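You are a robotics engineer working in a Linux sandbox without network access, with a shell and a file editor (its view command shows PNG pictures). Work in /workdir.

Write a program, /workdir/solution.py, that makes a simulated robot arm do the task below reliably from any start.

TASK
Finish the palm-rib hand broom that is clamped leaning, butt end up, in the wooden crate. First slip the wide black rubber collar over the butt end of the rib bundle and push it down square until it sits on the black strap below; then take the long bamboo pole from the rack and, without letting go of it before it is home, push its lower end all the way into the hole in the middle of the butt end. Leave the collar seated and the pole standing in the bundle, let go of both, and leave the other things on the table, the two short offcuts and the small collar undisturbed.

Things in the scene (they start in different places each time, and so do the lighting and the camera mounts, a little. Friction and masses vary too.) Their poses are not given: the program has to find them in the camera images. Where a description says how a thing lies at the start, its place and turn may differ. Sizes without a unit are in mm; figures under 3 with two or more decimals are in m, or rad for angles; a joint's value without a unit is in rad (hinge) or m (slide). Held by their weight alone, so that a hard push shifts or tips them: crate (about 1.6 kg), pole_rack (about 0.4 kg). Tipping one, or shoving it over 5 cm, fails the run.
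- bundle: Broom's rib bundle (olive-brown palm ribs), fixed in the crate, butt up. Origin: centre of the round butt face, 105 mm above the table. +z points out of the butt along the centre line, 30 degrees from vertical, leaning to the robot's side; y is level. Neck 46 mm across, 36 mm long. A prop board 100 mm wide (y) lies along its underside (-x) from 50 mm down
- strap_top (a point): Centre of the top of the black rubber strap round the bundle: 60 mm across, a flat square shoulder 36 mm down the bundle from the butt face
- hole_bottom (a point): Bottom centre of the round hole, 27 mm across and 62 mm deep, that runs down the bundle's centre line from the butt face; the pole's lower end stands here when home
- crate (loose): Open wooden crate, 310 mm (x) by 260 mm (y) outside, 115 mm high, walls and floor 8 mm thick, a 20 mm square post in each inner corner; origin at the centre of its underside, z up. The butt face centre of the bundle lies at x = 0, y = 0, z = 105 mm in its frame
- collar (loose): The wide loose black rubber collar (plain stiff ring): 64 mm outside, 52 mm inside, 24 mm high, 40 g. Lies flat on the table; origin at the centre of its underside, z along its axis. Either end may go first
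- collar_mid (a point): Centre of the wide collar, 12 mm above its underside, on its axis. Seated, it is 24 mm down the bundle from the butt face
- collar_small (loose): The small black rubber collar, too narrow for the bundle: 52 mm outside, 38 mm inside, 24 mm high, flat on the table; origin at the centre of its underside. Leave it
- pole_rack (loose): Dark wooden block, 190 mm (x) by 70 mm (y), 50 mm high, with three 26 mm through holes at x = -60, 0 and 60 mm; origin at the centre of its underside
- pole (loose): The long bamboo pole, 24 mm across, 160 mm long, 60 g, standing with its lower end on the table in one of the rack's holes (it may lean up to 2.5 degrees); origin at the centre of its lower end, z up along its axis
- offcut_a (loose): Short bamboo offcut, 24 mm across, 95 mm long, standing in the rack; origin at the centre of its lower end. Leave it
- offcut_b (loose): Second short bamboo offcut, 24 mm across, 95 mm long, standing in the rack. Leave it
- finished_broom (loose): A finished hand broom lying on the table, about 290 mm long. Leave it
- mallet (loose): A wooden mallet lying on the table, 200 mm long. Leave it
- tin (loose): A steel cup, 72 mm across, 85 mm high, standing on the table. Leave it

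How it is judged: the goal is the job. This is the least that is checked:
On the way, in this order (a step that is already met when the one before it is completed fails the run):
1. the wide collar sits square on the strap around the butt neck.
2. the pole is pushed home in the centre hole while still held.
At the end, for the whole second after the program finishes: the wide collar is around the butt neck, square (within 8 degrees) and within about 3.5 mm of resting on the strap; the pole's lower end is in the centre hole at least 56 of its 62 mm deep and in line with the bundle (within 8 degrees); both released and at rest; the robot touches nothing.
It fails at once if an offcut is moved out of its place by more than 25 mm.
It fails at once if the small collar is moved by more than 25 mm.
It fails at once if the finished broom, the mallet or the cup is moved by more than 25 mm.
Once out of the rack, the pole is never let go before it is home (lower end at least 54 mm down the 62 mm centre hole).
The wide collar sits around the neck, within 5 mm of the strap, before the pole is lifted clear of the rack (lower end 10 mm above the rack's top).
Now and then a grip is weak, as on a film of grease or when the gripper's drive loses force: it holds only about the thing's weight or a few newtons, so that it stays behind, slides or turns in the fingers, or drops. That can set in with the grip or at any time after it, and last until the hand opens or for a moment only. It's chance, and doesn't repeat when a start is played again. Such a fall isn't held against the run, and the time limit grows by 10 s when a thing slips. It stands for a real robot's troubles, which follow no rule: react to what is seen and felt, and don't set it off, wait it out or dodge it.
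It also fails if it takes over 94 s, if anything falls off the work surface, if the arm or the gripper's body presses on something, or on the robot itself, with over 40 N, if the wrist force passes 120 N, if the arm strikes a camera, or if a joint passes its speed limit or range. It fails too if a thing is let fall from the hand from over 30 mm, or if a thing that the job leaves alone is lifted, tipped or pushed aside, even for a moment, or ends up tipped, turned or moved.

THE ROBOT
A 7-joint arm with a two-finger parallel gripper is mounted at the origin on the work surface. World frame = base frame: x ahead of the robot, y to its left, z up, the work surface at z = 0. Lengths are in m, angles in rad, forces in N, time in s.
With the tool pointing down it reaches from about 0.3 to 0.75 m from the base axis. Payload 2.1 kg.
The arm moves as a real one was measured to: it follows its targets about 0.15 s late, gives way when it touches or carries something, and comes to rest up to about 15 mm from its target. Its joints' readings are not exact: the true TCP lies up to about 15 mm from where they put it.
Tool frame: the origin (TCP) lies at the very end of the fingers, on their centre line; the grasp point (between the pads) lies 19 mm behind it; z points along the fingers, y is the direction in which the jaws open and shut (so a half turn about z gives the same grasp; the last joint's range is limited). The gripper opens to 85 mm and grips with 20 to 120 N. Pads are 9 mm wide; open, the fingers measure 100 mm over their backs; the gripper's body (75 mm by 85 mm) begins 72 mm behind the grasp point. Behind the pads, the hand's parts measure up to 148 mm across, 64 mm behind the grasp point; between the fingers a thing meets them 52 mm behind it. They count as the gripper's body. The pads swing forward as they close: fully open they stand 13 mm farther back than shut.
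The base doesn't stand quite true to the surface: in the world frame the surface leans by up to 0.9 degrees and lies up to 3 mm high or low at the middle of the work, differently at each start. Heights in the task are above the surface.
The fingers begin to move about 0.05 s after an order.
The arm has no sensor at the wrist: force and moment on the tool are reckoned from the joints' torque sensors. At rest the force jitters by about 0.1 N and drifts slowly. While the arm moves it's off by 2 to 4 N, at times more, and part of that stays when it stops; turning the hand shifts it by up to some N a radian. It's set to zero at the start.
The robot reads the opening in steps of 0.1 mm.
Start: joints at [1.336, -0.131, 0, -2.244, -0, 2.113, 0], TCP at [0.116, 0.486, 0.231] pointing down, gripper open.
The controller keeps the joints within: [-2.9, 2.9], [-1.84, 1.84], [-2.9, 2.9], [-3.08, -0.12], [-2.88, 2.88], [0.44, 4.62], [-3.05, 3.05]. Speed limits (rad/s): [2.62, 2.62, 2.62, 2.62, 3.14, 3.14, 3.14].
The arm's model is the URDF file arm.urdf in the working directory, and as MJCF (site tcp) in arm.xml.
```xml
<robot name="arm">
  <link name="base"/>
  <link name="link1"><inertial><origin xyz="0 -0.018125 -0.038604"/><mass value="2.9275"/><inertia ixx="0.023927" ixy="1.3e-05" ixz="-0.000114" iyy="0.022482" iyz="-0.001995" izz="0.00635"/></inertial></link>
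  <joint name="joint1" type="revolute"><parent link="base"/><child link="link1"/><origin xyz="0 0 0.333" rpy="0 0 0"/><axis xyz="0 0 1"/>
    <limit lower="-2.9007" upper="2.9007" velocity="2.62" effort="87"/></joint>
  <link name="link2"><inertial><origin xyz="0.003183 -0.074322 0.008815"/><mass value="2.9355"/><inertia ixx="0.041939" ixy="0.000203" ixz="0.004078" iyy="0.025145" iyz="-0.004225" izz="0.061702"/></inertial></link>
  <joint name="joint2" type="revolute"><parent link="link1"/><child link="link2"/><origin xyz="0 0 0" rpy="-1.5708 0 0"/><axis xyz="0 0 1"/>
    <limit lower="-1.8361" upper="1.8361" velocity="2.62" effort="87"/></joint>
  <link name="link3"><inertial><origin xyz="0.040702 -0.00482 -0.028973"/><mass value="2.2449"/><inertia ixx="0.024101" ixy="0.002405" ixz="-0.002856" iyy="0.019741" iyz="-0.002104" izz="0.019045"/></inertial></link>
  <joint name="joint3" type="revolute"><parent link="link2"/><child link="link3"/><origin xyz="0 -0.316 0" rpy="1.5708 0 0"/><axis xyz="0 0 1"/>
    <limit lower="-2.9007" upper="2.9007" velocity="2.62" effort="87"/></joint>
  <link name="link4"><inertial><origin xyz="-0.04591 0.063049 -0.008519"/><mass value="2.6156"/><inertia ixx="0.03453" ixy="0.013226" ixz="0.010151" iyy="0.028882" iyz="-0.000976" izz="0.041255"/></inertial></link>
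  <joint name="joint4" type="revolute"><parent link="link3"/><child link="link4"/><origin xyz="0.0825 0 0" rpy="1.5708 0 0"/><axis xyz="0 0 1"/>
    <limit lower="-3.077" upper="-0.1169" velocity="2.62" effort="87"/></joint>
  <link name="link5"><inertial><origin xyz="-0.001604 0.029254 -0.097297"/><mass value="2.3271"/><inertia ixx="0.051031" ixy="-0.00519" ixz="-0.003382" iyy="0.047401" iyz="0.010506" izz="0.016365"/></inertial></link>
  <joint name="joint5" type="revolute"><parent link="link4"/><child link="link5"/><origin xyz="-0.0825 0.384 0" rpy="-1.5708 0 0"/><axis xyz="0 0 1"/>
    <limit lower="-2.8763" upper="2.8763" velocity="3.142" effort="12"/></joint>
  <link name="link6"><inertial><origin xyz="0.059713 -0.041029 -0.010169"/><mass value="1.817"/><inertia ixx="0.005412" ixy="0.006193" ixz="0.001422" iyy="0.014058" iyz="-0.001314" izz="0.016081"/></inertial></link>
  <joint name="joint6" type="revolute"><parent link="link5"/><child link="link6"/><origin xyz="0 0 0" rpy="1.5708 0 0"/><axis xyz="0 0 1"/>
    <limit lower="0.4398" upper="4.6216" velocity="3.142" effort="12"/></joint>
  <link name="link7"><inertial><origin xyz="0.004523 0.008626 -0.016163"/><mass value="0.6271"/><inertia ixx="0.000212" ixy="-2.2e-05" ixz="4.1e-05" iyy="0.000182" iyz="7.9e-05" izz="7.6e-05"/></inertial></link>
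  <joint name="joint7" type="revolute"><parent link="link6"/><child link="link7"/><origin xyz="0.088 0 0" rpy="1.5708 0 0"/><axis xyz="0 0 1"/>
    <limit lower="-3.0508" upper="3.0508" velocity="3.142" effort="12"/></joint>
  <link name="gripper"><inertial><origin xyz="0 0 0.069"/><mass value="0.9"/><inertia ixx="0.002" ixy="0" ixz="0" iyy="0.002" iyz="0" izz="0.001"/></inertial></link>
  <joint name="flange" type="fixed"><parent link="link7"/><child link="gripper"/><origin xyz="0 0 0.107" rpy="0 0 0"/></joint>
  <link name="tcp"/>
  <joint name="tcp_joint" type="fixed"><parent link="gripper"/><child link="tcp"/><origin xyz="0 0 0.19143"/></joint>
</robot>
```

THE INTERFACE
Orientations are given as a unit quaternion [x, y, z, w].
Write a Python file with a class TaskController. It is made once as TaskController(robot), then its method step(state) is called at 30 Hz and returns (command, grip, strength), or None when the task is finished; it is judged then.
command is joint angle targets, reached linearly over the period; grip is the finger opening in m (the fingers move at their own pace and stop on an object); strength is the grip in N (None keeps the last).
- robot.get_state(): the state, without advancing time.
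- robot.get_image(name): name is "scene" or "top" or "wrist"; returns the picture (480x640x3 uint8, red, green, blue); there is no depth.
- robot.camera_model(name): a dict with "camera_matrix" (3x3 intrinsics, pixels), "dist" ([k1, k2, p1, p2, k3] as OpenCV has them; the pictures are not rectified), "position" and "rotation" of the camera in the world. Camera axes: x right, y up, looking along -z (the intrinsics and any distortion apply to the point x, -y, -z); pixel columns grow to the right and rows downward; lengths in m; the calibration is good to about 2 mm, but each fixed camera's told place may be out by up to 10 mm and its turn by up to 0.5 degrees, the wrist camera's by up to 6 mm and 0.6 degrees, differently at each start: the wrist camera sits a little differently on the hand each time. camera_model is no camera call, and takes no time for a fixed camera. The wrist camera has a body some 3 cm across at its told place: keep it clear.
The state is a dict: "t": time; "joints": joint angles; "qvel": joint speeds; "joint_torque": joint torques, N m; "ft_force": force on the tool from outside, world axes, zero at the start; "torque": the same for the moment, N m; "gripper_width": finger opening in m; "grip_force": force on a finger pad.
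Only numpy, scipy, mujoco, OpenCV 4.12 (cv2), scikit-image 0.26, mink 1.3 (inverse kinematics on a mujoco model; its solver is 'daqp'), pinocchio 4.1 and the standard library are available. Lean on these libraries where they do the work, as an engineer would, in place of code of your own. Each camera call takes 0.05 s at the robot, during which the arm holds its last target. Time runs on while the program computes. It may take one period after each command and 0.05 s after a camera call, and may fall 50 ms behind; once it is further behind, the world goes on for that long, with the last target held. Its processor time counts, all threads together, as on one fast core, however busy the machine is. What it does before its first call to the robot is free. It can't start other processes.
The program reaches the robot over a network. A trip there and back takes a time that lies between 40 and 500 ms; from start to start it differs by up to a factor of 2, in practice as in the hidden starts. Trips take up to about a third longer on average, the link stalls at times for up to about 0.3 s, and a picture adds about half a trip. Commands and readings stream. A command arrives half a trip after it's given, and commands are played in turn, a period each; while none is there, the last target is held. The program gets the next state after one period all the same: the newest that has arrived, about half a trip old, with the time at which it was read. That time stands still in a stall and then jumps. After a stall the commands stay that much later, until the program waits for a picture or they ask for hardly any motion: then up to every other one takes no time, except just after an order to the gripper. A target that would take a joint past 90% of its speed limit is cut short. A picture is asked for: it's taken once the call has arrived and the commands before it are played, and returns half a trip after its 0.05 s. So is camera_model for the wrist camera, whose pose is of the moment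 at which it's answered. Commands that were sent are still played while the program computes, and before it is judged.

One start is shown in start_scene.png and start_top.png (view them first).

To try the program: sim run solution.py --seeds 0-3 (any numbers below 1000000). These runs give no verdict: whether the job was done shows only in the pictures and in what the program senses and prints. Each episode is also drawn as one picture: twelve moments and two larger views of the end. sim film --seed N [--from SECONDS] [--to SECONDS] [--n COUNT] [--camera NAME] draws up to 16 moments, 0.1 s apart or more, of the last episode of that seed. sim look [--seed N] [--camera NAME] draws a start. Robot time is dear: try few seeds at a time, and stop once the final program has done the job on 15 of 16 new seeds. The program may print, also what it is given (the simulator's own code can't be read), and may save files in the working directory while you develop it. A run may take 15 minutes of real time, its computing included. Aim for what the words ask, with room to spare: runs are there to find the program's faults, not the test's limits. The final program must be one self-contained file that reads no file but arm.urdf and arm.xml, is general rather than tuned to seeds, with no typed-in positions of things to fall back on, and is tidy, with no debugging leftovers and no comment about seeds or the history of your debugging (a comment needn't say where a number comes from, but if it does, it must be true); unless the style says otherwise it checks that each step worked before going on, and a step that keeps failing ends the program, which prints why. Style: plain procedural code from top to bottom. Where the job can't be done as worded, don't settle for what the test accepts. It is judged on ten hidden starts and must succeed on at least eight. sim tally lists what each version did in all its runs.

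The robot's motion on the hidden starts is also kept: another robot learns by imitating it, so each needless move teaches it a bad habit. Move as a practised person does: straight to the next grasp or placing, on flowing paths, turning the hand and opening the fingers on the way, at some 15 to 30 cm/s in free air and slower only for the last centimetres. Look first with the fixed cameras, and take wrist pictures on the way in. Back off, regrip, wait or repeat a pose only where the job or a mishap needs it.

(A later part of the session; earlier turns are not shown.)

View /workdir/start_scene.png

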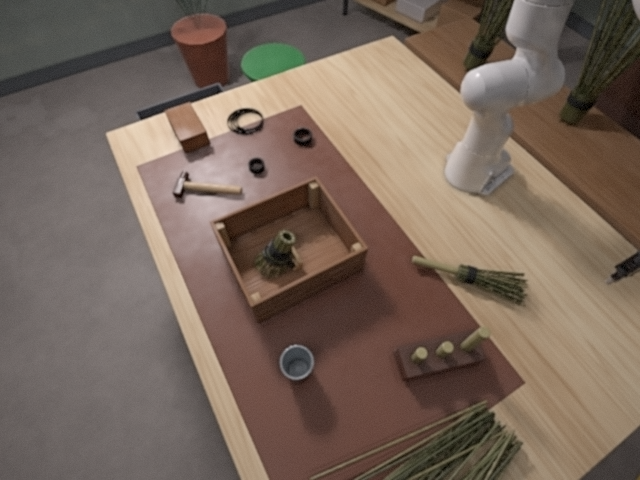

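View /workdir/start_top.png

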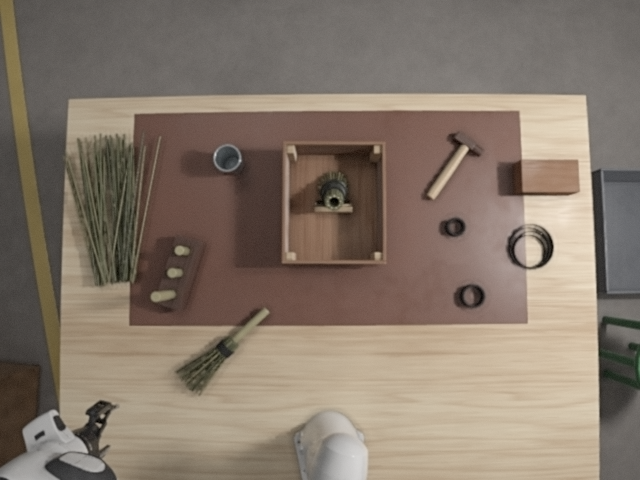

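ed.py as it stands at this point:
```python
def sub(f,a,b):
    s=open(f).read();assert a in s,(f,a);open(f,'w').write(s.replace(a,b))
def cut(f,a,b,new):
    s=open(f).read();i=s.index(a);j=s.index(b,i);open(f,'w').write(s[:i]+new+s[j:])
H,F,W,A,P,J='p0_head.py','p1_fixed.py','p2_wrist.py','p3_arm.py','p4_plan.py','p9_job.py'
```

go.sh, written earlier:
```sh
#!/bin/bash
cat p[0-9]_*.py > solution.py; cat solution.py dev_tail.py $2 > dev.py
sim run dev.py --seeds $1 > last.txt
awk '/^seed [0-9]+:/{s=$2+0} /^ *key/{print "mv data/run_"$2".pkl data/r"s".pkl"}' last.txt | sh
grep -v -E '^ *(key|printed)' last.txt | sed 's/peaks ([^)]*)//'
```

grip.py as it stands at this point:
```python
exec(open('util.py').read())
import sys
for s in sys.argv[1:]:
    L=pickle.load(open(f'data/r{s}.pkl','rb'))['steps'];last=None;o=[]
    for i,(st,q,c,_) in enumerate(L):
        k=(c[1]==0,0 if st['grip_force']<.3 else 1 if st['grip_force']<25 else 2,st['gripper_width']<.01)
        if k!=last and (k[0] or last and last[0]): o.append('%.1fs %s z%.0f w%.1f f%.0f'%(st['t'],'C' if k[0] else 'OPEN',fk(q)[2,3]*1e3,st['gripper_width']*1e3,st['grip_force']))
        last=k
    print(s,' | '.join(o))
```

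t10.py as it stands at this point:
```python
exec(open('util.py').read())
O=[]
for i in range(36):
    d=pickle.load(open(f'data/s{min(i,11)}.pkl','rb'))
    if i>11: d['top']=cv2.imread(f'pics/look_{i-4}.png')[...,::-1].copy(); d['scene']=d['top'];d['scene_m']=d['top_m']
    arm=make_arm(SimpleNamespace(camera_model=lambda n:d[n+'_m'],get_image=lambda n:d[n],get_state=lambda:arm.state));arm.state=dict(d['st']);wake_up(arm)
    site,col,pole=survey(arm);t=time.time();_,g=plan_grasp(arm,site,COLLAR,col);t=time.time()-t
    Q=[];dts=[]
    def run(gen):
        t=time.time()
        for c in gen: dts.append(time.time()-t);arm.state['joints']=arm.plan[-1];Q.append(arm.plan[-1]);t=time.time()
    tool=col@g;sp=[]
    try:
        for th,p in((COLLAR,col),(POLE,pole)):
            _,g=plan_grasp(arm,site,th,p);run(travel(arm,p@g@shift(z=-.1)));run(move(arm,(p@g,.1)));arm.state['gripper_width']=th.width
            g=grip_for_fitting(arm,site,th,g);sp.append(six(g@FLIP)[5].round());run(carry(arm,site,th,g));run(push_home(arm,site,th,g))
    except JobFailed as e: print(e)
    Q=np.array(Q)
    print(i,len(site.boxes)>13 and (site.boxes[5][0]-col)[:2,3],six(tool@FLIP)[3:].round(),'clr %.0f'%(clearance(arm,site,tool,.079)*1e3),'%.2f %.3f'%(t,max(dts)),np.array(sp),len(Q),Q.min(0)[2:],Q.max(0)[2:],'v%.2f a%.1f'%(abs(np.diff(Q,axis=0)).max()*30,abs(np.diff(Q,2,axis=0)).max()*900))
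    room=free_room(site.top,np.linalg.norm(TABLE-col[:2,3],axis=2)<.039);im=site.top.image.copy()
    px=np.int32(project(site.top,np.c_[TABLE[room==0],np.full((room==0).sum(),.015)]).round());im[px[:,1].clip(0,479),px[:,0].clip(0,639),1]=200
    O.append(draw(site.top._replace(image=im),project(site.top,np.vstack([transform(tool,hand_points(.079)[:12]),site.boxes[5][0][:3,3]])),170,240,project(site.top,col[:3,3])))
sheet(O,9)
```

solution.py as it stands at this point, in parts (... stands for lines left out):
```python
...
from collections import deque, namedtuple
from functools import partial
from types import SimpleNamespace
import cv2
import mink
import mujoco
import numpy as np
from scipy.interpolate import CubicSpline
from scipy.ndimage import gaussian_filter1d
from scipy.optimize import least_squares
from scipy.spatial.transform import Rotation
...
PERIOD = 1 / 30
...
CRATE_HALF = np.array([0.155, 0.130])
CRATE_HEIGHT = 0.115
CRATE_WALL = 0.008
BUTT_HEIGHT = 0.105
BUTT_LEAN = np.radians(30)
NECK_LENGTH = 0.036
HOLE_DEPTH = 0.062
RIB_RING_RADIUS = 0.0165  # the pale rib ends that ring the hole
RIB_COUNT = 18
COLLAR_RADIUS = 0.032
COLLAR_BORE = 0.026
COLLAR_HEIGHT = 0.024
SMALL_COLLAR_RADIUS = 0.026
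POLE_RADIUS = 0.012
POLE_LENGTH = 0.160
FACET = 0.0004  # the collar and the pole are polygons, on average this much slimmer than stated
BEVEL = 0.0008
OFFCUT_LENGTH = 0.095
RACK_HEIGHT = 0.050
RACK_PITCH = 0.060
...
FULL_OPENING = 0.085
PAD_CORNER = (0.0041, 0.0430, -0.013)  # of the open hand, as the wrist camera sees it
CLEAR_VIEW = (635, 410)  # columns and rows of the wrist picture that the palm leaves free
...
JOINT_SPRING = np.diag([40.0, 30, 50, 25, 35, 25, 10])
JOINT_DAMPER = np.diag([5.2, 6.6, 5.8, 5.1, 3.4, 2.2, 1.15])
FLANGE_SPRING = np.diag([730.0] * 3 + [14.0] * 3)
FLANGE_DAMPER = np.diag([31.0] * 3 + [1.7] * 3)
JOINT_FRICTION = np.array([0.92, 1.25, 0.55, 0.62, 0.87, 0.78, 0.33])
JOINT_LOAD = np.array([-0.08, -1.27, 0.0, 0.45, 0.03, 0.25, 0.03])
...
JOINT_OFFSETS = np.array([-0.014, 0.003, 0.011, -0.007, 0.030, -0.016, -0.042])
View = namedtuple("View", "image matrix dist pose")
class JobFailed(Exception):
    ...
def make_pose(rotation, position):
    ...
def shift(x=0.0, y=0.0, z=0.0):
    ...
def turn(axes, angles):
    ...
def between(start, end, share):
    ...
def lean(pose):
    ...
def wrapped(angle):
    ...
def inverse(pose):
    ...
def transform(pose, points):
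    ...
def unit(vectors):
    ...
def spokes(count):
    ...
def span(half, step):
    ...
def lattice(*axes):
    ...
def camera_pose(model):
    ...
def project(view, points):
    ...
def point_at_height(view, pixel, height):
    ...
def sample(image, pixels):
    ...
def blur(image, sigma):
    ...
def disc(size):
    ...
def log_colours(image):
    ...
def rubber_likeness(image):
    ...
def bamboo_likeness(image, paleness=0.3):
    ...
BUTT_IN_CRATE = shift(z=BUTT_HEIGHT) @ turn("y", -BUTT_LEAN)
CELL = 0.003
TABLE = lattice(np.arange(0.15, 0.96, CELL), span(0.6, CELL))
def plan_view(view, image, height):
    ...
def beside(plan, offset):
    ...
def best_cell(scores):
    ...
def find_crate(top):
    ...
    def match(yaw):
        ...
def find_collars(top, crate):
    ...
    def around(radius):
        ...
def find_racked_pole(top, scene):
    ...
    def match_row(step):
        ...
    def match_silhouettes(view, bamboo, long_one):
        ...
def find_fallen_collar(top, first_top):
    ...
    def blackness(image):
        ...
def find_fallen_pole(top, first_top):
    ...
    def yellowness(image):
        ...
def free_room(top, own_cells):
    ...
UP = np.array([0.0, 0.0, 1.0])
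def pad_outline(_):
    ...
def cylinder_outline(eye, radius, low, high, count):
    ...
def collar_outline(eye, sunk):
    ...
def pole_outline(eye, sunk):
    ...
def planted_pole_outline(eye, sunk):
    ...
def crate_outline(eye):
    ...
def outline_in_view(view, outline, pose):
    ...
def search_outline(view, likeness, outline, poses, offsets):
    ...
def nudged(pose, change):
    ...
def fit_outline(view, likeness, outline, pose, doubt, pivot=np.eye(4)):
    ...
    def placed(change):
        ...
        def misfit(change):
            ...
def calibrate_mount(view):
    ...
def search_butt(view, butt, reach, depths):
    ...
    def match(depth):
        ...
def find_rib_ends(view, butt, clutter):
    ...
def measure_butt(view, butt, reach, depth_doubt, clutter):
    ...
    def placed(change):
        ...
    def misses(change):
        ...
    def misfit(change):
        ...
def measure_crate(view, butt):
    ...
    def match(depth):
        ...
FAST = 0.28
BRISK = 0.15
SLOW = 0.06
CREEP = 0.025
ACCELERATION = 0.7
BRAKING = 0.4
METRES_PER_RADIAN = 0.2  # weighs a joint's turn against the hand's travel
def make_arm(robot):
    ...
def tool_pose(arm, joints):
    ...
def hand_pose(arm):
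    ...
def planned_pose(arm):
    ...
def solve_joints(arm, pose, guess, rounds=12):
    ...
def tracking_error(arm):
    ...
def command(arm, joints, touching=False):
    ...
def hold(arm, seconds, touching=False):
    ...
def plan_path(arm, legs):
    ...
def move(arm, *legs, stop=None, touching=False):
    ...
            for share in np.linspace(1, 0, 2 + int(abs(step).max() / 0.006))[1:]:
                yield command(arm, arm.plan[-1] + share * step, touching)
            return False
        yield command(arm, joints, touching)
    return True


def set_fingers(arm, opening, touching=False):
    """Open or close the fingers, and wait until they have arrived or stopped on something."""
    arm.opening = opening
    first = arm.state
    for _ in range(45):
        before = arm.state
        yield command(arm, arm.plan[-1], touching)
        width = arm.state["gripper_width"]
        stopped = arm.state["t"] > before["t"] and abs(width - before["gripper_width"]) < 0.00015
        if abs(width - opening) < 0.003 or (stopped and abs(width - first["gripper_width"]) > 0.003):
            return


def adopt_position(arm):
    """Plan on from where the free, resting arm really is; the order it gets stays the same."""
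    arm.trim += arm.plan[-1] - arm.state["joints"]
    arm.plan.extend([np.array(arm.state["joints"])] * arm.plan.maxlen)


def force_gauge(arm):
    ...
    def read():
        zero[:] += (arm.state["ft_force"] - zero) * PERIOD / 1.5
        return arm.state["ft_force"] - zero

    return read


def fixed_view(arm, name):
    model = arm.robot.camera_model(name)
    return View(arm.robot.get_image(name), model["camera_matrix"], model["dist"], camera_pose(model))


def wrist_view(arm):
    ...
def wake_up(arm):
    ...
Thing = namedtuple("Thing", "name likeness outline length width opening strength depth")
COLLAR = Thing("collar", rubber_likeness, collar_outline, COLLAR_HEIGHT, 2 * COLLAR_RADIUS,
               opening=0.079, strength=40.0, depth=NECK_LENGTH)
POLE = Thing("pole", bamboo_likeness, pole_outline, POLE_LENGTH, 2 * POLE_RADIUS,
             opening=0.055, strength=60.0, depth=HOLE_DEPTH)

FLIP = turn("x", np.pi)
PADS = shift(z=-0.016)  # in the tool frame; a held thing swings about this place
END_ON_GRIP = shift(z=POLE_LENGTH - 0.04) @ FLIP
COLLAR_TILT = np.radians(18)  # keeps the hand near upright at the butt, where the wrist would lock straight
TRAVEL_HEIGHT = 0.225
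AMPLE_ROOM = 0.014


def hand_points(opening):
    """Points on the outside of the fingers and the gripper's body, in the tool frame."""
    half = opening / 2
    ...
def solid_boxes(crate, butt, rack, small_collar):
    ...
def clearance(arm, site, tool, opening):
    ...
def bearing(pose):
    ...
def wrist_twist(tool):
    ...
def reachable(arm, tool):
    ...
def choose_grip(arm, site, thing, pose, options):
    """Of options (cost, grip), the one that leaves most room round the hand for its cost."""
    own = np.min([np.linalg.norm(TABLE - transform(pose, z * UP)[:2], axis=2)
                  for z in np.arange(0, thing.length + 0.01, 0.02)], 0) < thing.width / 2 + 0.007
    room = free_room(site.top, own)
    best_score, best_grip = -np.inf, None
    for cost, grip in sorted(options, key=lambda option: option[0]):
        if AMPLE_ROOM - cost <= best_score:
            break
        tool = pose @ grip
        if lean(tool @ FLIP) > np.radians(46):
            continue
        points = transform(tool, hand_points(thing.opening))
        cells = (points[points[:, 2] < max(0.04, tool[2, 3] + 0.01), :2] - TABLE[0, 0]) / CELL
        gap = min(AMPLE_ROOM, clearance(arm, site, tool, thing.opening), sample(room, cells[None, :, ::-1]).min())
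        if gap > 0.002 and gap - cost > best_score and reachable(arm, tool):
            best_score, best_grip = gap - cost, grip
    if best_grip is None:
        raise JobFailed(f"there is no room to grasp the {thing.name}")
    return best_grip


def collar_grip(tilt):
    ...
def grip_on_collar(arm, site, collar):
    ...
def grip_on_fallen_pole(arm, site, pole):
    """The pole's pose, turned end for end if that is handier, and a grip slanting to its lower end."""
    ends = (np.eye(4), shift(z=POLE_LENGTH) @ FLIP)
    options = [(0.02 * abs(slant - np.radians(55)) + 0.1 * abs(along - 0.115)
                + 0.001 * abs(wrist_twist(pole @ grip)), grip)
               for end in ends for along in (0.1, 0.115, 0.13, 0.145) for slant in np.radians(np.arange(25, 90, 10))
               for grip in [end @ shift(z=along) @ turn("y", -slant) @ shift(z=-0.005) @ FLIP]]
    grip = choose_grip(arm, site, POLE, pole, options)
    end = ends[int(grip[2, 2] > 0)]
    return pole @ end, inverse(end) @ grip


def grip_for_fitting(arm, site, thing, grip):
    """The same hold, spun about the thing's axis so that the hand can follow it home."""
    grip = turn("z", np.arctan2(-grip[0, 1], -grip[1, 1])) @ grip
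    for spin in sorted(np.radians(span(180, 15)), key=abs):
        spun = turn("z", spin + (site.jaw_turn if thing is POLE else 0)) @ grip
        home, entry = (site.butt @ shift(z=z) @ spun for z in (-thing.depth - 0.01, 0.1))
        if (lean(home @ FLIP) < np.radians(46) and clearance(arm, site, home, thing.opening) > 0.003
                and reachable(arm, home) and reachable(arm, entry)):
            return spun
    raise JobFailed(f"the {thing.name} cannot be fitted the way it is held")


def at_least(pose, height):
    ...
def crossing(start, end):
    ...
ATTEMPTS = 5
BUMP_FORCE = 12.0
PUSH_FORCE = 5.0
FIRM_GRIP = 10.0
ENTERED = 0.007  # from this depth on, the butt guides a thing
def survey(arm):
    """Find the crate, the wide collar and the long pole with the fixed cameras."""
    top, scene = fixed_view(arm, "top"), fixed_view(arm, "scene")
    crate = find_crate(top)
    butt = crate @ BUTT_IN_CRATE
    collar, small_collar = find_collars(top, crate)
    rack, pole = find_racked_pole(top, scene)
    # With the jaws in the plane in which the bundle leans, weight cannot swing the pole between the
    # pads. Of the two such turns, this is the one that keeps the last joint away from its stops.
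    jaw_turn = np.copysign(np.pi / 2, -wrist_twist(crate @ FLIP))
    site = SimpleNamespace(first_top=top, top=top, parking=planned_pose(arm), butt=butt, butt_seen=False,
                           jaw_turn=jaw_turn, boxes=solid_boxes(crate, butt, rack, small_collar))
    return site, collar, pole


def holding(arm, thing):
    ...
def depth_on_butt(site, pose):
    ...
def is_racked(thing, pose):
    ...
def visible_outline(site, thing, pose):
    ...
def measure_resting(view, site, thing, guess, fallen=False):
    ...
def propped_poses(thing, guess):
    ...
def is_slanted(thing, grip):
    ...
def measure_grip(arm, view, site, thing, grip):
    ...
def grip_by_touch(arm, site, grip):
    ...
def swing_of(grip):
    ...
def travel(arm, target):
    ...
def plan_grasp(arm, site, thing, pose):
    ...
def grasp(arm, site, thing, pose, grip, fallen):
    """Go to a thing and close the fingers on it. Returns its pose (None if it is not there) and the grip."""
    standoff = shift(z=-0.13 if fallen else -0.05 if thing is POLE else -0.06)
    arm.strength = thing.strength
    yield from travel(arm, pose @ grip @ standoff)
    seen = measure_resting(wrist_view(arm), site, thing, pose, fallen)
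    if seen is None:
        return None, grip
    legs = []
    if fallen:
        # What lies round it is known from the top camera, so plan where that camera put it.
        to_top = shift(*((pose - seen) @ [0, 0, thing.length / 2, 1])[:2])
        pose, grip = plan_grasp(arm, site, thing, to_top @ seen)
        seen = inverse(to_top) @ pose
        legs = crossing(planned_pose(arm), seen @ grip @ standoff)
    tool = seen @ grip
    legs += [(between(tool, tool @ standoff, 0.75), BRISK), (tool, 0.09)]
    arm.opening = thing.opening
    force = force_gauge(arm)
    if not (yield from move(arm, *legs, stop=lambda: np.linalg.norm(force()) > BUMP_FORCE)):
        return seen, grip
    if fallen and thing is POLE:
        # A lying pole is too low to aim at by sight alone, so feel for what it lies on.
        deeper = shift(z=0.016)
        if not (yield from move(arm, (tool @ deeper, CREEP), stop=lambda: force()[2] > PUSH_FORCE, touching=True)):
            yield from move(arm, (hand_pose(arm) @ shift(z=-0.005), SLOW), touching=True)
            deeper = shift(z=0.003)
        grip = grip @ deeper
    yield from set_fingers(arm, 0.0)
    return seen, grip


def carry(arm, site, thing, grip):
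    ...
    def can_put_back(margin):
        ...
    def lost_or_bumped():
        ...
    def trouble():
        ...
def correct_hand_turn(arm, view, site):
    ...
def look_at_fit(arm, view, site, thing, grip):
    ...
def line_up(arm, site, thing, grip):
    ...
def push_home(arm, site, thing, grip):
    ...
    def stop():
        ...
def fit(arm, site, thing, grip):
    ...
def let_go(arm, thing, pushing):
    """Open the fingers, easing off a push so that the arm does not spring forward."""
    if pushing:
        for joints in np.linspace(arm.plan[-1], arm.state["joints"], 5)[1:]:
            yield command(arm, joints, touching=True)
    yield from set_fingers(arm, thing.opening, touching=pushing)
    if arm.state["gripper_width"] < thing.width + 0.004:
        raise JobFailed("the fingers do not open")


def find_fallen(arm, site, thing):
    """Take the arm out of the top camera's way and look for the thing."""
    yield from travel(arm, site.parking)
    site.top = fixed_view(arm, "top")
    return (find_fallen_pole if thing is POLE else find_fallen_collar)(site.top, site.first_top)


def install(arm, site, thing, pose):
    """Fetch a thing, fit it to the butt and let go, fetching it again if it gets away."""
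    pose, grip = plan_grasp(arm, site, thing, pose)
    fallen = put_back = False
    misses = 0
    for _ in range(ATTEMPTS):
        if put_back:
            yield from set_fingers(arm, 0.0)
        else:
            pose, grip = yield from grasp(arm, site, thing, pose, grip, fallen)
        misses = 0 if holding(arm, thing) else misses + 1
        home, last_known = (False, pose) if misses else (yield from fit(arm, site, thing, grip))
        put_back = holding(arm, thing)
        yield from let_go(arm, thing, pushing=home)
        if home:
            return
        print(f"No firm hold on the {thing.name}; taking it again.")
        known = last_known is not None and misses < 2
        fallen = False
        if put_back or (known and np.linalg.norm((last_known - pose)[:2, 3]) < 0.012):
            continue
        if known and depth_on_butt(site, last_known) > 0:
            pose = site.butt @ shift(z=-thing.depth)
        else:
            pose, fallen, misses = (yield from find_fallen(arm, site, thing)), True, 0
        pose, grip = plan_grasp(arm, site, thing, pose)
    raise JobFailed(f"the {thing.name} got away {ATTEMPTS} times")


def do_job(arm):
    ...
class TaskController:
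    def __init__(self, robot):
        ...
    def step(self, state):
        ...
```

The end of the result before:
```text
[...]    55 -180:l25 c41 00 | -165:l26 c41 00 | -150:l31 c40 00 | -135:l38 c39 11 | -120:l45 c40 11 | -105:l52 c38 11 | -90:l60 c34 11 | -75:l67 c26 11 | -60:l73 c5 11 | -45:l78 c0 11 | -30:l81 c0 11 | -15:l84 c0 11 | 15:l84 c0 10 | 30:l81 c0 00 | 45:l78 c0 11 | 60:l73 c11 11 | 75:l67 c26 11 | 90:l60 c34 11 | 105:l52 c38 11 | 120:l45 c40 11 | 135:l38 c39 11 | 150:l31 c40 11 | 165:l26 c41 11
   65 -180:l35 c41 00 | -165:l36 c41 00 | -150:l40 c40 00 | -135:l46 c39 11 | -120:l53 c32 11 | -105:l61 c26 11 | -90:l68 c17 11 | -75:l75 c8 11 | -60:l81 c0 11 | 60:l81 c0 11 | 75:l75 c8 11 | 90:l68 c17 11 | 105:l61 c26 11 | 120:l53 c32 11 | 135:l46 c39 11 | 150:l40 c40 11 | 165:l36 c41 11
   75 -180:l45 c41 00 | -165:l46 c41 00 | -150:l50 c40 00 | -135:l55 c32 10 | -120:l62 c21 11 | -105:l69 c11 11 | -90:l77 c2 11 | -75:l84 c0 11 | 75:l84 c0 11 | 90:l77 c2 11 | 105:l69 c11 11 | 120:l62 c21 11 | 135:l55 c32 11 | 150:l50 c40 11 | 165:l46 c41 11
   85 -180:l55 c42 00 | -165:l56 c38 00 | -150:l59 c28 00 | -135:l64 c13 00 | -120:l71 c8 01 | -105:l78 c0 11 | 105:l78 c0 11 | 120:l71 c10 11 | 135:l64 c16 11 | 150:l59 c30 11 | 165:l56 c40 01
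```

```bash
cd /workdir && cat > e4.py <<'EOF'
from ed import *
cut(P,'    for spin in sorted(np.radians(span(180, 15))','    raise JobFailed(f"the {thing.name} cannot be fitted','''    usual = site.jaw_turn if thing is POLE else 0
    options = [turn("z", usual + spin) @ grip for spin in sorted(np.radians(span(180, 15)), key=abs)]
    for spun in sorted(options, key=lambda option: max(lean(site.butt @ option @ FLIP), EASY_LEAN)):
        home, entry = (site.butt @ shift(z=z) @ spun for z in (-thing.depth - 0.01, 0.1))
        if (lean(home @ FLIP) < np.radians(70) and clearance(arm, site, home, thing.opening) > 0.003
                and reachable(arm, home) and reachable(arm, entry)):
            return spun
''')
sub(P,'> np.radians(46):','> EASY_LEAN:')
sub(P,'TRAVEL_HEIGHT =','EASY_LEAN = np.radians(46)  # of the hand from upright\nTRAVEL_HEIGHT =')
sub(P,'np.arange(25, 90, 10)','np.arange(25, 80, 10)')
EOF
python3 e4.py && ./go.sh 10 f2.py && ./go.sh 11 f4.py && ./go.sh 7 f3.py; python3 show.py 0 10 11 7 | grep -v -E 'crate'
```

```text
seed 10: ran (26.77 s, 0.72 s of it while the program computed)
  : {'wrist_N': 11.19, 'joint_speed': 0.41}
    No firm hold on the pole; taking it again.
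    No firm hold on the pole; taking it again.
    Stopped: there is no room to grasp the pole.
seed 10 drawn, picture: /workdir/pics/film_40_10.png
1 run
seed 11: ran (30.62 s, 0.59 s of it while the program computed)
  : {'wrist_N': 11.76, 'joint_speed': 0.45}
    No firm hold on the collar; taking it again.
    No firm hold on the collar; taking it again.
    Done: the collar is seated and the pole stands in the bundle.
seed 11 drawn, picture: /workdir/pics/film_41_11.png
1 run
seed 7: ran (25.66 s, 0.61 s of it while the program computed)
  : {'wrist_N': 10.85, 'joint_speed': 0.5}
    Done: the collar is seated and the pole stands in the bundle.
seed 7 drawn, picture: /workdir/pics/film_42_7.png
1 run
seed 10
 pic 132 t=5.99 err [-0.33 -1.94  0.95] F [-0.28  0.34 -0.16] w 0.0850 0
    collar_outline at [ 641.27 -238.88   -4.43] inhand [-1.98  9.57 64.12] [-17.66  -0.18] 0.82
 pic 260 t=10.50 err [-1.04  1.5  -0.42] F [ 0.48  1.99 -1.05] w 0.0622 43
    collar_outline at [579.87  51.66 130.17] inhand [ 3.32  0.14 -0.89] [-18.11   0.1 ] 0.77
    butt [ 0.27 -1.07 -1.61] thing on butt [-7.61 -1.5  34.9  -0.04 -0.29  0.18]
 pic 320 t=13.12 err [-2.65 -0.81 -8.92] F [-5.89  1.81  9.84] w 0.0622 44
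    collar_outline at [626.12  44.69  79.81] inhand [ 3.16  0.32 -1.01] [-18.12   0.1 ] 0.81
    butt [-0.48 -0.23  1.67] thing on butt [  0.51   1.04 -36.15   0.19  -0.01  -0.01]
 pic 409 t=16.37 err [ 0.64 -0.14  0.06] F [ 0.11 -0.12 -0.11] w 0.0790 0
    pole_outline at [547.92 353.71   9.75] inhand [ -9.41   6.72 160.2 ] [0.85 0.03] 0.99
seed 11
 pic 125 t=5.77 err [-0.48  0.91 -1.3 ] F [0.71 0.47 1.64] w 0.0850 0
    collar_outline at [ 495.24 -202.58   -3.69] inhand [15.22 -7.88 60.16] [-17.69   0.07] 0.78
 pic 360 t=13.93 err [-1.93  0.94 -0.54] F [-2.21  1.51 -1.17] w 0.0605 43
    collar_outline at [600.55 -34.52 129.98] inhand [ 1.3   0.04 -1.38] [-17.78   0.16] 0.81
    butt [ 7.29  1.18 -7.94] thing on butt [-17.56  -4.54  42.7    0.19   0.18  -0.04]
 pic 423 t=16.52 err [-2.5  -0.03 -7.13] F [-10.08   2.9    8.39] w 0.0605 44
    collar_outline at [652.94 -46.34  69.68] inhand [ 1.15  0.29 -1.65] [-17.78   0.16] 0.75
    butt [ 0.34 -1.1   0.55] thing on butt [ -0.77   1.   -36.16  -0.11  -0.05  -0.03]
 pic 504 t=19.59 err [ 1.4   0.99 -0.04] F [ 0.56 -0.85  1.5 ] w 0.0790 0
    pole_outline at [580.92 188.7   -0.13] inhand [ -1.84   9.68 170.22] [-1.5   0.73] 1.00
 pic 630 t=24.05 err [ 0.15 -1.55 -0.18] F [-2.22 -0.7  -0.76] w 0.0218 59
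    pole_outline at [627.9  -46.81 110.58] inhand [ -4.2    0.67 124.68] [ 1.61 -0.15] 0.75
    butt [-1.99 -0.47  0.53] thing on butt [ 0.42 -3.55 10.99 -1.63  0.16 -0.01]
 pic 649 t=25.03 err [ 0.54 -0.04 -0.47] F [-1.95 -1.22 -1.79] w 0.0218 59
    pole_outline at [632.99 -36.32 114.91] inhand [ -4.91   0.67 124.44] [ 1.81 -0.14] 0.78
    butt [-0.    0.   -0.59] thing on butt [ 0.24 -0.24 11.28 -0.21 -0.12 -0.03]
 pic 714 t=27.46 err [-0.01  0.68 -5.62] F [-6.13  0.41  6.11] w 0.0218 59
    planted_pole_outline at [668.63 -43.04  52.64] inhand [ -4.77   0.53 122.84] [ 1.81 -0.12] 0.47
    butt [ 0.52 -0.54  0.36] thing on butt [ -0.01   0.18 -61.14  -0.15  -0.02   0.15]
seed 7
 pic 134 t=5.72 err [-1.1  1.2 -1.7] F [-2.99 -1.96 -0.21] w 0.0850 0
    collar_outline at [ 586.4  -253.83   -1.98] inhand [13.75 -1.62 59.43] [-17.71   0.11] 0.73
 pic 243 t=9.54 err [-1.37  1.02 -0.42] F [-2.44 -2.26  0.5 ] w 0.0608 43
    collar_outline at [572.34 -69.31 129.64] inhand [4.73 0.07 0.02] [-16.54   0.12] 0.77
    butt [-0.5   2.14 -0.35] thing on butt [-5.81 -4.71 32.45  0.15  1.48 -0.18]
 pic 295 t=11.79 err [-1.2   0.06 -5.06] F [-6.07 -3.08  6.34] w 0.0608 44
    collar_outline at [608.39 -78.91  72.86] inhand [ 4.6   0.31 -0.11] [-16.55   0.12] 0.73
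    butt [0.09 0.15 1.13] thing on butt [ -0.    -0.38 -36.    -0.11  -0.06  -0.09]
 pic 394 t=15.33 err [-0.07 -0.09 -0.14] F [-2.86 -2.69  0.43] w 0.0790 0
    pole_outline at [472.23 226.77   5.52] inhand [  6.7   -5.03 164.65] [0.98 0.43] 0.77
 pic 526 t=19.92 err [-0.3   1.36  0.18] F [-5.1  -0.93 -1.38] w 0.0218 59
    pole_outline at [582.28 -77.45 114.55] inhand [  2.11  -0.1  122.69] [-0.94  0.08] 0.77
    butt [-0.78 -0.16 -0.24] thing on butt [-0.99 -1.51 13.4  -0.9   0.17  0.02]
 pic 595 t=22.59 err [-0.71 -0.77 -7.44] F [-10.69  -0.77   5.8 ] w 0.0218 60
    planted_pole_outline at [622.61 -74.46  52.53] inhand [  2.08  -0.32 122.61] [-0.93  0.19] 0.74
    butt [0.45 1.33 0.53] thing on butt [  1.    -0.09 -61.28   0.26  -0.38  -0.07]
```

```bash
cd /workdir && python3 grip.py 11; grep -n "np.arange(25" p4_plan.py; sed -i 's/np.arange(25, 80, 10)/np.arange(25, 90, 10)/' p4_plan.py; cat f3.py; sed -i 's/>0.33/>0.14/' f3.py f4.py; grep -n "0.14" f3.py f4.py; ./go.sh 10 f2.py && ./go.sh 11 f4.py && ./go.sh 7 f3.py; python3 show.py 0 10 11 7 | grep -v -E 'crate'
```

```text
11 6.8s C z-1 w79.0 f0 | 7.1s C z-1 w65.6 f1 | 7.1s C z-1 w61.6 f43 | 7.3s C z6 w61.3 f23 | 7.8s OPEN z-1 w62.3 f3 | 8.2s C z-1 w78.6 f0 | 8.5s C z-1 w60.5 f44 | 9.1s C z83 w61.8 f13 | 10.6s OPEN z-1 w62.0 f7 | 10.9s C z-1 w77.7 f0 | 11.2s C z-1 w60.5 f43 | 16.6s OPEN z76 w60.5 f44 | 20.5s C z127 w55.0 f0 | 20.9s C z127 w27.9 f0 | 20.9s C z127 w21.8 f59 | 27.6s OPEN z165 w21.8 f59
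114:               for end in ends for along in (0.1, 0.115, 0.13, 0.145) for slant in np.radians(np.arange(25, 80, 10))
def _fault(s,st,r):
    a=s.arm;p=planned_pose(a)[:3,3]
    if not hasattr(s,'n'): s.n=0;s.p0=None
    if r[1]==0 and holding(a,COLLAR) and s.p0 is None: s.p0=p
    if s.p0 is not None and s.n<14 and (s.n or np.linalg.norm((p-s.p0)[:2])>0.33):
        s.n+=1
        return r[0],(COLLAR.width+.006 if s.n<6 else 0),r[2]
    return r
f3.py:5:    if s.p0 is not None and s.n<14 and (s.n or np.linalg.norm((p-s.p0)[:2])>0.14):
f4.py:5:    if s.p0 is not None and s.n<14 and (s.n or np.linalg.norm((p-s.p0)[:2])>0.14):
seed 10: ran (25.0 s, 0.77 s of it while the program computed)
  : {'wrist_N': 9.25, 'joint_speed': 0.41}
    No firm hold on the pole; taking it again.
    Stopped: the arm cannot reach [0.687 0.262 0.195].
seed 10 drawn, picture: /workdir/pics/film_43_10.png
1 run
seed 11: ran (25.12 s, 0.76 s of it while the program computed)
  : {'wrist_N': 11.41, 'joint_speed': 0.45}
    No firm hold on the pole; taking it again.
    Stopped: there is no room to grasp the pole.
seed 11 drawn, picture: /workdir/pics/film_44_11.png
1 run
seed 7: ran (10.65 s, 0.4 s of it while the program computed)
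  : {'wrist_N': 7.72, 'joint_speed': 0.5}
    Stopped: the fingers do not open.
seed 7 drawn, picture: /workdir/pics/film_45_7.png
1 run
seed 10
 pic 132 t=5.99 err [-0.33 -1.94  0.95] F [-0.28  0.34 -0.16] w 0.0850 0
    collar_outline at [ 641.27 -238.88   -4.43] inhand [-1.98  9.57 64.12] [-17.66  -0.18] 0.82
 pic 260 t=10.50 err [-0.8   1.46 -0.48] F [ 0.52  1.96 -0.98] w 0.0610 28
    collar_outline at [572.81  52.7  129.57] inhand [-4.02  0.12 -1.71] [-14.67  -0.1 ] 0.86
    butt [ 0.21 -1.08 -1.22] thing on butt [-14.02  -1.44  37.57  -0.24   3.3    0.2 ]
 pic 322 t=13.13 err [-1.06 -0.81 -6.52] F [-4.24  0.96  8.37] w 0.0604 42
    collar_outline at [626.04  44.82  78.82] inhand [-5.25 -0.01 -3.26] [-14.68  -0.12] 0.81
    butt [-0.34 -0.27  1.39] thing on butt [  0.08   1.3  -36.97   0.15   0.01   0.01]
 pic 411 t=16.38 err [ 0.62 -0.11  0.07] F [ 0.06 -0.42 -0.09] w 0.0790 0
    pole_outline at [547.77 353.79   8.93] inhand [ -9.42   6.43 161.02] [0.94 0.07] 1.00
seed 11
 pic 125 t=5.77 err [-0.54  0.9  -1.3 ] F [0.68 0.48 1.61] w 0.0850 0
    collar_outline at [ 495.23 -202.6    -3.63] inhand [15.3  -7.86 60.09] [-17.69   0.07] 0.82
 pic 237 t=9.74 err [-1.37  0.96 -0.62] F [-2.54  2.54  1.14] w 0.0615 43
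    collar_outline at [604.56 -35.32 130.09] inhand [ 4.76  0.07 -0.56] [-17.82   0.17] 0.80
    butt [ 7.32  1.13 -8.22] thing on butt [-13.99  -4.56  41.05   0.19   0.13  -0.08]
 pic 296 t=12.06 err [-1.62  0.07 -6.25] F [-9.61  2.45  8.52] w 0.0615 44
    collar_outline at [653.21 -47.17  70.79] inhand [ 4.45  0.46 -1.22] [-17.82   0.16] 0.73
    butt [ 0.26 -0.97  1.05] thing on butt [ -0.12   0.6  -35.72  -0.11  -0.06  -0.04]
 pic 377 t=15.09 err [0.19 0.44 0.05] F [ 0.06 -0.08  1.42] w 0.0790 0
    pole_outline at [581.29 187.15  -0.05] inhand [ -2.17  11.58 170.04] [-1.46  0.39] 0.95
seed 7
 pic 134 t=5.72 err [-1.1  1.2 -1.7] F [-2.99 -1.96 -0.21] w 0.0850 0
    collar_outline at [ 586.4  -253.83   -1.98] inhand [13.75 -1.62 59.43] [-17.71   0.11] 0.73
```

```bash
cd /workdir && python3 - <<'EOF'
import cv2,numpy as np
a=[cv2.imread(f'pics/{n}.png')[675:,600:] for n in('film_43_10','film_44_11','film_45_7')]
cv2.imwrite('m.png',np.hstack(a))
EOF
cat > t16.py <<'EOF'
exec(open('util.py').read())
import sys
for s in sys.argv[1:]:
    d=pickle.load(open(f'data/s{s}.pkl','rb'))
    arm=make_arm(SimpleNamespace(camera_model=lambda n:d[n+'_m'],get_image=lambda n:d[n],get_state=lambda:arm.state));arm.state=dict(d['st']);wake_up(arm)
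    ev=[View(*e[0]) for n,i,e in pickle.load(open(f'data/r{s}.pkl','rb'))['ev'] if n=='fixed_view']
    it=iter(ev);fixed_view=lambda a,n:next(it)
    site,col,pole=survey(arm);site.top=ev[-1]
    p=find_fallen_pole(site.top,site.first_top);print(s,p[:3,3]*1e3,transform(p,.16*UP)*1e3,six(site.butt))
    try:
        p,g=plan_grasp(arm,site,POLE,p);tool=p@g;print(np.degrees([swing_of(g),wrist_twist(tool),lean(tool@FLIP)]),tool[:3,3],clearance(arm,site,tool,.055))
        for c in travel(arm,tool@shift(z=-.13)): arm.state['joints']=arm.plan[-1]
        print(arm.plan[-1])
        for c in move(arm,(tool,.1)): arm.state['joints']=arm.plan[-1]
        print(arm.plan[-1]);arm.state['gripper_width']=.022;arm.state['grip_force']=50
        g=grip_for_fitting(arm,site,POLE,g)
        for c in carry(arm,site,POLE,g): arm.state['joints']=arm.plan[-1]
        for c in push_home(arm,site,POLE,g): arm.state['joints']=arm.plan[-1]
        print(arm.plan[-1])
    except JobFailed as e: print(e,arm.config.q)
EOF
python3 t16.py 10 11
```

View /workdir/m.png

```text
10 [717.5  248.19  12.  ] [572.5  315.81  12.  ] [603.    51.   105.    -2.09 -29.95  -7.82]
[-75.   -47.49  15.  ] [0.66 0.27 0.01] 0.014616541200552998
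the arm cannot reach [0.69 0.26 0.2 ] [ 0.24  1.06  0.18 -0.52  0.02  1.38  0.75]
11 [ 612.36 -147.18   12.  ] [557.64   3.18  12.  ] [627.   -36.   105.    -2.75 -29.92 -10.26]
there is no room to grasp the pole [ 1.32 -0.13  0.01 -2.25  0.03  2.1  -0.04]
```

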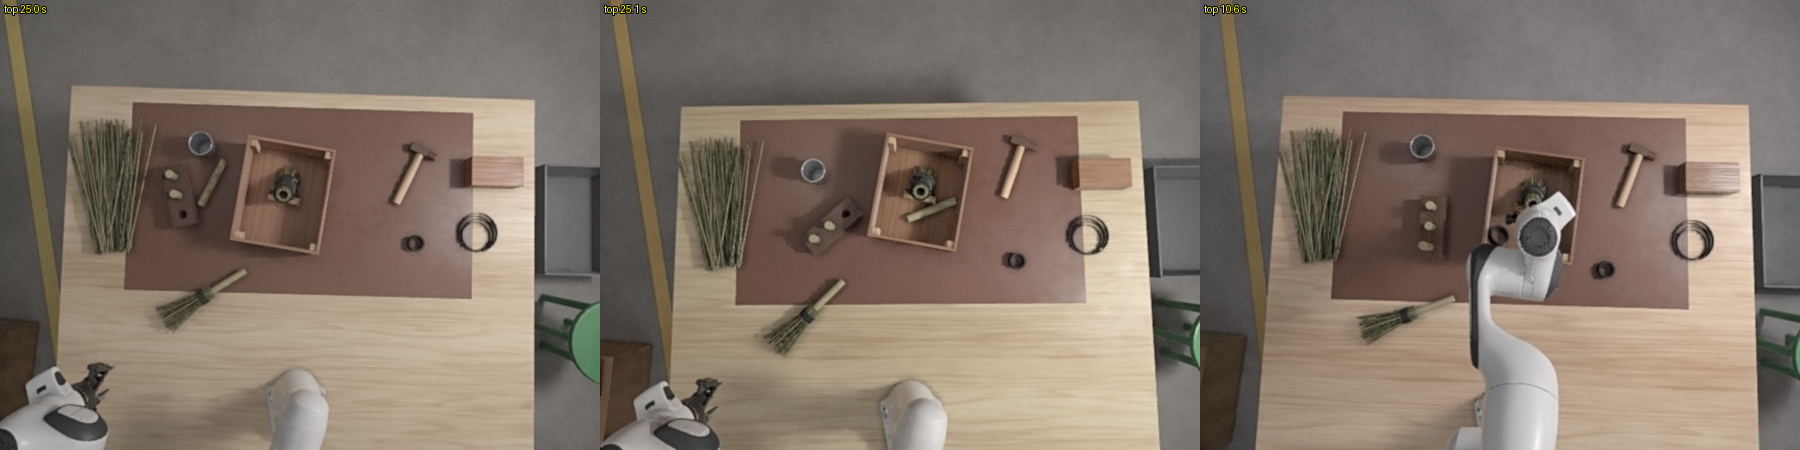

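```bash
cd /workdir && cat > e5.py <<'EOF'
from ed import *
cut(A,'def set_fingers(','def adopt_position','''def open_fingers(arm, opening, touching):
    arm.opening = opening
    for _ in range(75):
        yield command(arm, arm.plan[-1], touching)
        if arm.state["gripper_width"] > opening - 0.003:
            return
    raise JobFailed("the fingers do not open")


def close_fingers(arm):
    """Close the fingers, and wait until they have stopped, on something or shut."""
    opening, arm.opening = arm.opening, 0.0
    for _ in range(60):
        before = arm.state
        yield command(arm, arm.plan[-1])
        width = arm.state["gripper_width"]
        if arm.state["t"] > before["t"] and abs(width - before["gripper_width"]) < 0.00015 and width < opening - 0.003:
            return


''')
s=open(J).read().replace('set_fingers(arm, 0.0)','close_fingers(arm)');open(J,'w').write(s)
cut(J,'    yield from set_fingers(arm, thing.opening, touching=pushing)','\n\ndef find_fallen(','    yield from open_fingers(arm, thing.opening, touching=pushing)\n')
sub(P,'''        if gap > 0.002 and gap - cost > best_score and reachable(arm, tool):
''','''        above = at_least(tool @ shift(z=-0.16), TRAVEL_HEIGHT)
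        if gap > 0.002 and gap - cost > best_score and reachable(arm, tool) and reachable(arm, above):
''')
sub(P,'''               for end in ends for along in (0.1, 0.115, 0.13, 0.145) for slant in np.radians(np.arange(25, 90, 10))
               for grip in [end @ shift(z=along) @ turn("y", -slant) @ shift(z=-0.005) @ FLIP]]''',
'''               for end in ends for along in (0.1, 0.115, 0.13, 0.145) for slant in np.radians(np.arange(25, 90, 10))
               for roll in np.radians([0, -12, 12])
               for grip in [end @ shift(z=along) @ turn("ZY", [roll, -slant]) @ shift(z=-0.005) @ FLIP]]''')
sub(P,"+ 0.1 * abs(along - 0.115)\n","+ 0.1 * abs(along - 0.115) + 0.05 * abs(roll)\n")
EOF
python3 e5.py; grep -n set_fingers p*.py; python3 t16.py 10 11; sed -i "s/arm.state\['gripper_width'\]=th.width/&;arm.state['grip_force']=50/" t10.py; python3 t10.py | cut -c1-110
```

```text
10 [717.5  248.19  12.  ] [572.5  315.81  12.  ] [603.    51.   105.    -2.09 -29.95  -7.82]
[-85.   -46.57   5.  ] [0.68 0.27 0.01] 0.015173298616210522
[ 0.37  0.76 -0.03 -1.18  0.05  1.9   0.79]
[ 0.37  0.89 -0.01 -1.3   0.04  2.15  0.8 ]
[-0.22  1.16  0.1  -0.69  0.47  1.02 -2.7 ]
11 [ 612.36 -147.18   12.  ] [557.64   3.18  12.  ] [627.   -36.   105.    -2.75 -29.92 -10.26]
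[-75.   112.86  19.12] [ 0.56 -0.01  0.01] 0.0035567765918503233
[ 0.24  0.33 -0.07 -1.91 -0.34  2.08 -1.56]
[ 0.19  0.49 -0.09 -2.02 -0.41  2.36 -1.52]
[-0.3   0.95  0.04 -0.92  0.42  1.16 -2.81]
0 False [-8. 17. 52.] clr 211 0.02 0.019 [-0. 90.] 628 [-0.11 -2.68 -0.92  1.92 -1.18] [ 0.12 -1.43 -0.    2.9
1 False [  16.   13. -104.] clr 15 0.03 0.018 [  0. -90.] 617 [-0.34 -2.78 -0.08  2.03 -0.4 ] [ 0.06 -1.98  0.
2 False [  6.  17. -37.] clr 96 0.02 0.018 [-0. 90.] 591 [-0.11 -2.82 -0.64  1.84 -1.11] [ 0.21 -1.98  0.04  3
3 [0.07 0.06] [ 15.  13. -97.] clr 34 0.03 0.020 [  0. -90.] 616 [-0.13 -2.92 -0.15  1.77 -0.01] [ 0.06 -1.38 
4 False [  6.  17. -37.] clr 63 0.02 0.018 [ -0. -90.] 633 [-0.2  -2.52 -0.1   1.84 -0.46] [ 0.03 -1.49  0.81 
5 [-0.03 -0.09] [  2.  18. -15.] clr 15 0.02 0.017 [ 0. 90.] 597 [-0.09 -2.54 -0.81  1.75 -0.84] [ 0.05 -1.67 
6 [0.09 0.01] [  6.  17. -37.] clr 18 0.02 0.019 [-0. 90.] 608 [-0.1  -2.52 -0.4   1.6  -1.21] [ 0.04 -1.24  0
7 False [ 13.  15. -82.] clr 25 0.03 0.019 [  0. -90.] 586 [-0.12 -2.71 -0.16  1.78  0.  ] [ 0.05 -1.46  0.24 
8 [0.14 0.03] [  7.  17. -45.] clr 44 0.02 0.019 [ -0. -90.] 623 [-0.11 -2.8  -0.15  1.69 -0.2 ] [ 0.05 -1.5  
9 [0.09 0.01] [  5.  18. -30.] clr 25 0.02 0.018 [  0. -90.] 615 [-0.12 -2.73 -0.18  1.67 -0.15] [ 0.04 -1.44 
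10 False [-9. 16. 59.] clr 56 0.02 0.017 [ 0. 90.] 590 [-0.1  -2.65 -0.8   1.91 -1.1 ] [ 0.09 -1.44 -0.    3.0
11 [-0.07 -0.13] [ 12.  15. -74.] clr 18 0.03 0.018 [ 0. 90.] 550 [-0.12 -2.61 -0.55  1.88 -1.19] [ 0.05 -1.87
12 [-0.14 -0.02] [  5.  18. -30.] clr 68 0.02 0.019 [  0. -90.] 601 [-0.11 -2.73 -0.12  1.57 -0.17] [ 0.03 -1.
13 [-0.03 -0.09] [ 1. 18. -7.] clr 14 0.03 0.018 [-0. 90.] 581 [-0.09 -2.52 -0.49  1.66 -1.18] [ 0.03 -1.37  0
14 False [  7.  17. -45.] clr 68 0.02 0.018 [ -0. -90.] 642 [-0.2  -2.61 -0.11  1.81 -0.31] [ 0.03 -1.31  0.75
15 [-0.09 -0.05] [  5.  18. -30.] clr 33 0.02 0.018 [ 0. 90.] 602 [-0.1  -2.49 -0.85  1.7  -0.68] [ 0.04 -1.52
16 False [  7.  17. -45.] clr 295 0.02 0.020 [-0. 90.] 645 [-0.11 -2.81 -0.58  1.72 -1.17] [ 0.17 -1.38  0.04 
17 [-0.14 -0.04] [  4.  18. -22.] clr 34 0.02 0.018 [ -0. -90.] 615 [-0.14 -2.72 -0.17  1.53 -0.19] [ 0.04 -1.
18 [-0.09 -0.09] [  5.  18. -30.] clr 40 0.02 0.019 [  0. -90.] 585 [-0.11 -2.63 -0.11  1.7  -0.12] [ 0.03 -1.
19 [ 0.11 -0.07] [  8.  17. -52.] clr 62 0.02 0.020 [-0. 90.] 636 [-0.11 -2.57 -0.52  1.69 -1.03] [ 0.05 -1.49
20 [-0.08 -0.09] [  5.  18. -30.] clr 40 0.02 0.018 [ 0. 90.] 600 [-0.1  -2.65 -0.65  1.73 -1.12] [ 0.06 -1.63
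21 [-0.12  0.04] [  18.   12. -111.] clr 35 0.02 0.020 [ -0. -90.] 643 [-0.16 -2.67 -0.16  1.85 -0.11] [ 0.07 
22 [-0.12 -0.05] [  5.  18. -30.] clr 56 0.02 0.019 [  0. -90.] 623 [-0.16 -2.59 -0.13  1.55 -0.21] [ 0.05 -1.
23 [-0.08  0.11] [ 14.  14. -89.] clr 77 0.03 0.020 [ 0. 90.] 627 [-0.13 -2.62 -0.27  1.72 -1.37] [ 0.06 -1.33
24 [-0.1  -0.11] [ 11.  16. -67.] clr 26 0.03 0.018 [  0. -90.] 603 [-0.11 -2.49 -0.17  1.73  0.  ] [ 0.04 -1.
25 [-0.12 -0.02] [  5.  18. -30.] clr 58 0.02 0.019 [ 0. 90.] 595 [-0.1  -2.79 -0.4   1.68 -1.3 ] [ 0.08 -1.46
26 False [  9.  16. -59.] clr 22 0.03 0.017 [ -0. -90.] 575 [-0.15 -2.91 -0.13  1.85 -0.06] [ 0.06 -2.03  0.19
27 False [ 12.  15. -74.] clr 40 0.02 0.017 [  0. -90.] 591 [-0.15 -2.66 -0.1   1.79 -0.15] [ 0.05 -1.34  0.54
28 [0.14 0.04] [  16.   13. -104.] clr 44 0.03 0.019 [  0. -90.] 611 [-0.29 -2.89 -0.13  1.92 -0.18] [ 0.07 -1
29 [ 0.09 -0.04] [ 15.  13. -97.] clr 16 0.03 0.019 [  0. -90.] 635 [-0.28 -2.72 -0.11  1.91 -0.33] [ 0.07 -1.
30 False [  7.  17. -45.] clr 100 0.02 0.020 [ -0. -90.] 635 [-0.17 -2.55 -0.1   1.71 -0.32] [ 0.04 -1.56  0.7
31 [0.09 0.07] [  6.  17. -37.] clr 20 0.02 0.019 [-0. 90.] 629 [-0.1  -2.77 -0.77  1.63 -1.01] [ 0.18 -1.31  
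32 False [  18.   12. -111.] clr 313 0.02 0.021 [-0. 90.] 621 [-0.11 -2.75 -0.93  1.88 -0.81] [ 0.19 -1.45  0.
33 False [  5.  18. -30.] clr 138 0.02 0.017 [ 0. 90.] 592 [-0.1  -2.47 -0.3   1.83 -1.29] [ 0.04 -1.88  0.03 
34 [0.11 0.03] [  6.  17. -37.] clr 25 0.02 0.020 [-0. 90.] 630 [-0.1  -2.85 -0.45  1.64 -1.24] [ 0.15 -1.35  
35 False [  7.  17. -45.] clr 218 0.02 0.019 [ -0. -90.] 667 [-0.17 -2.65 -0.17  1.69 -0.23] [ 0.06 -1.48  0.5
```

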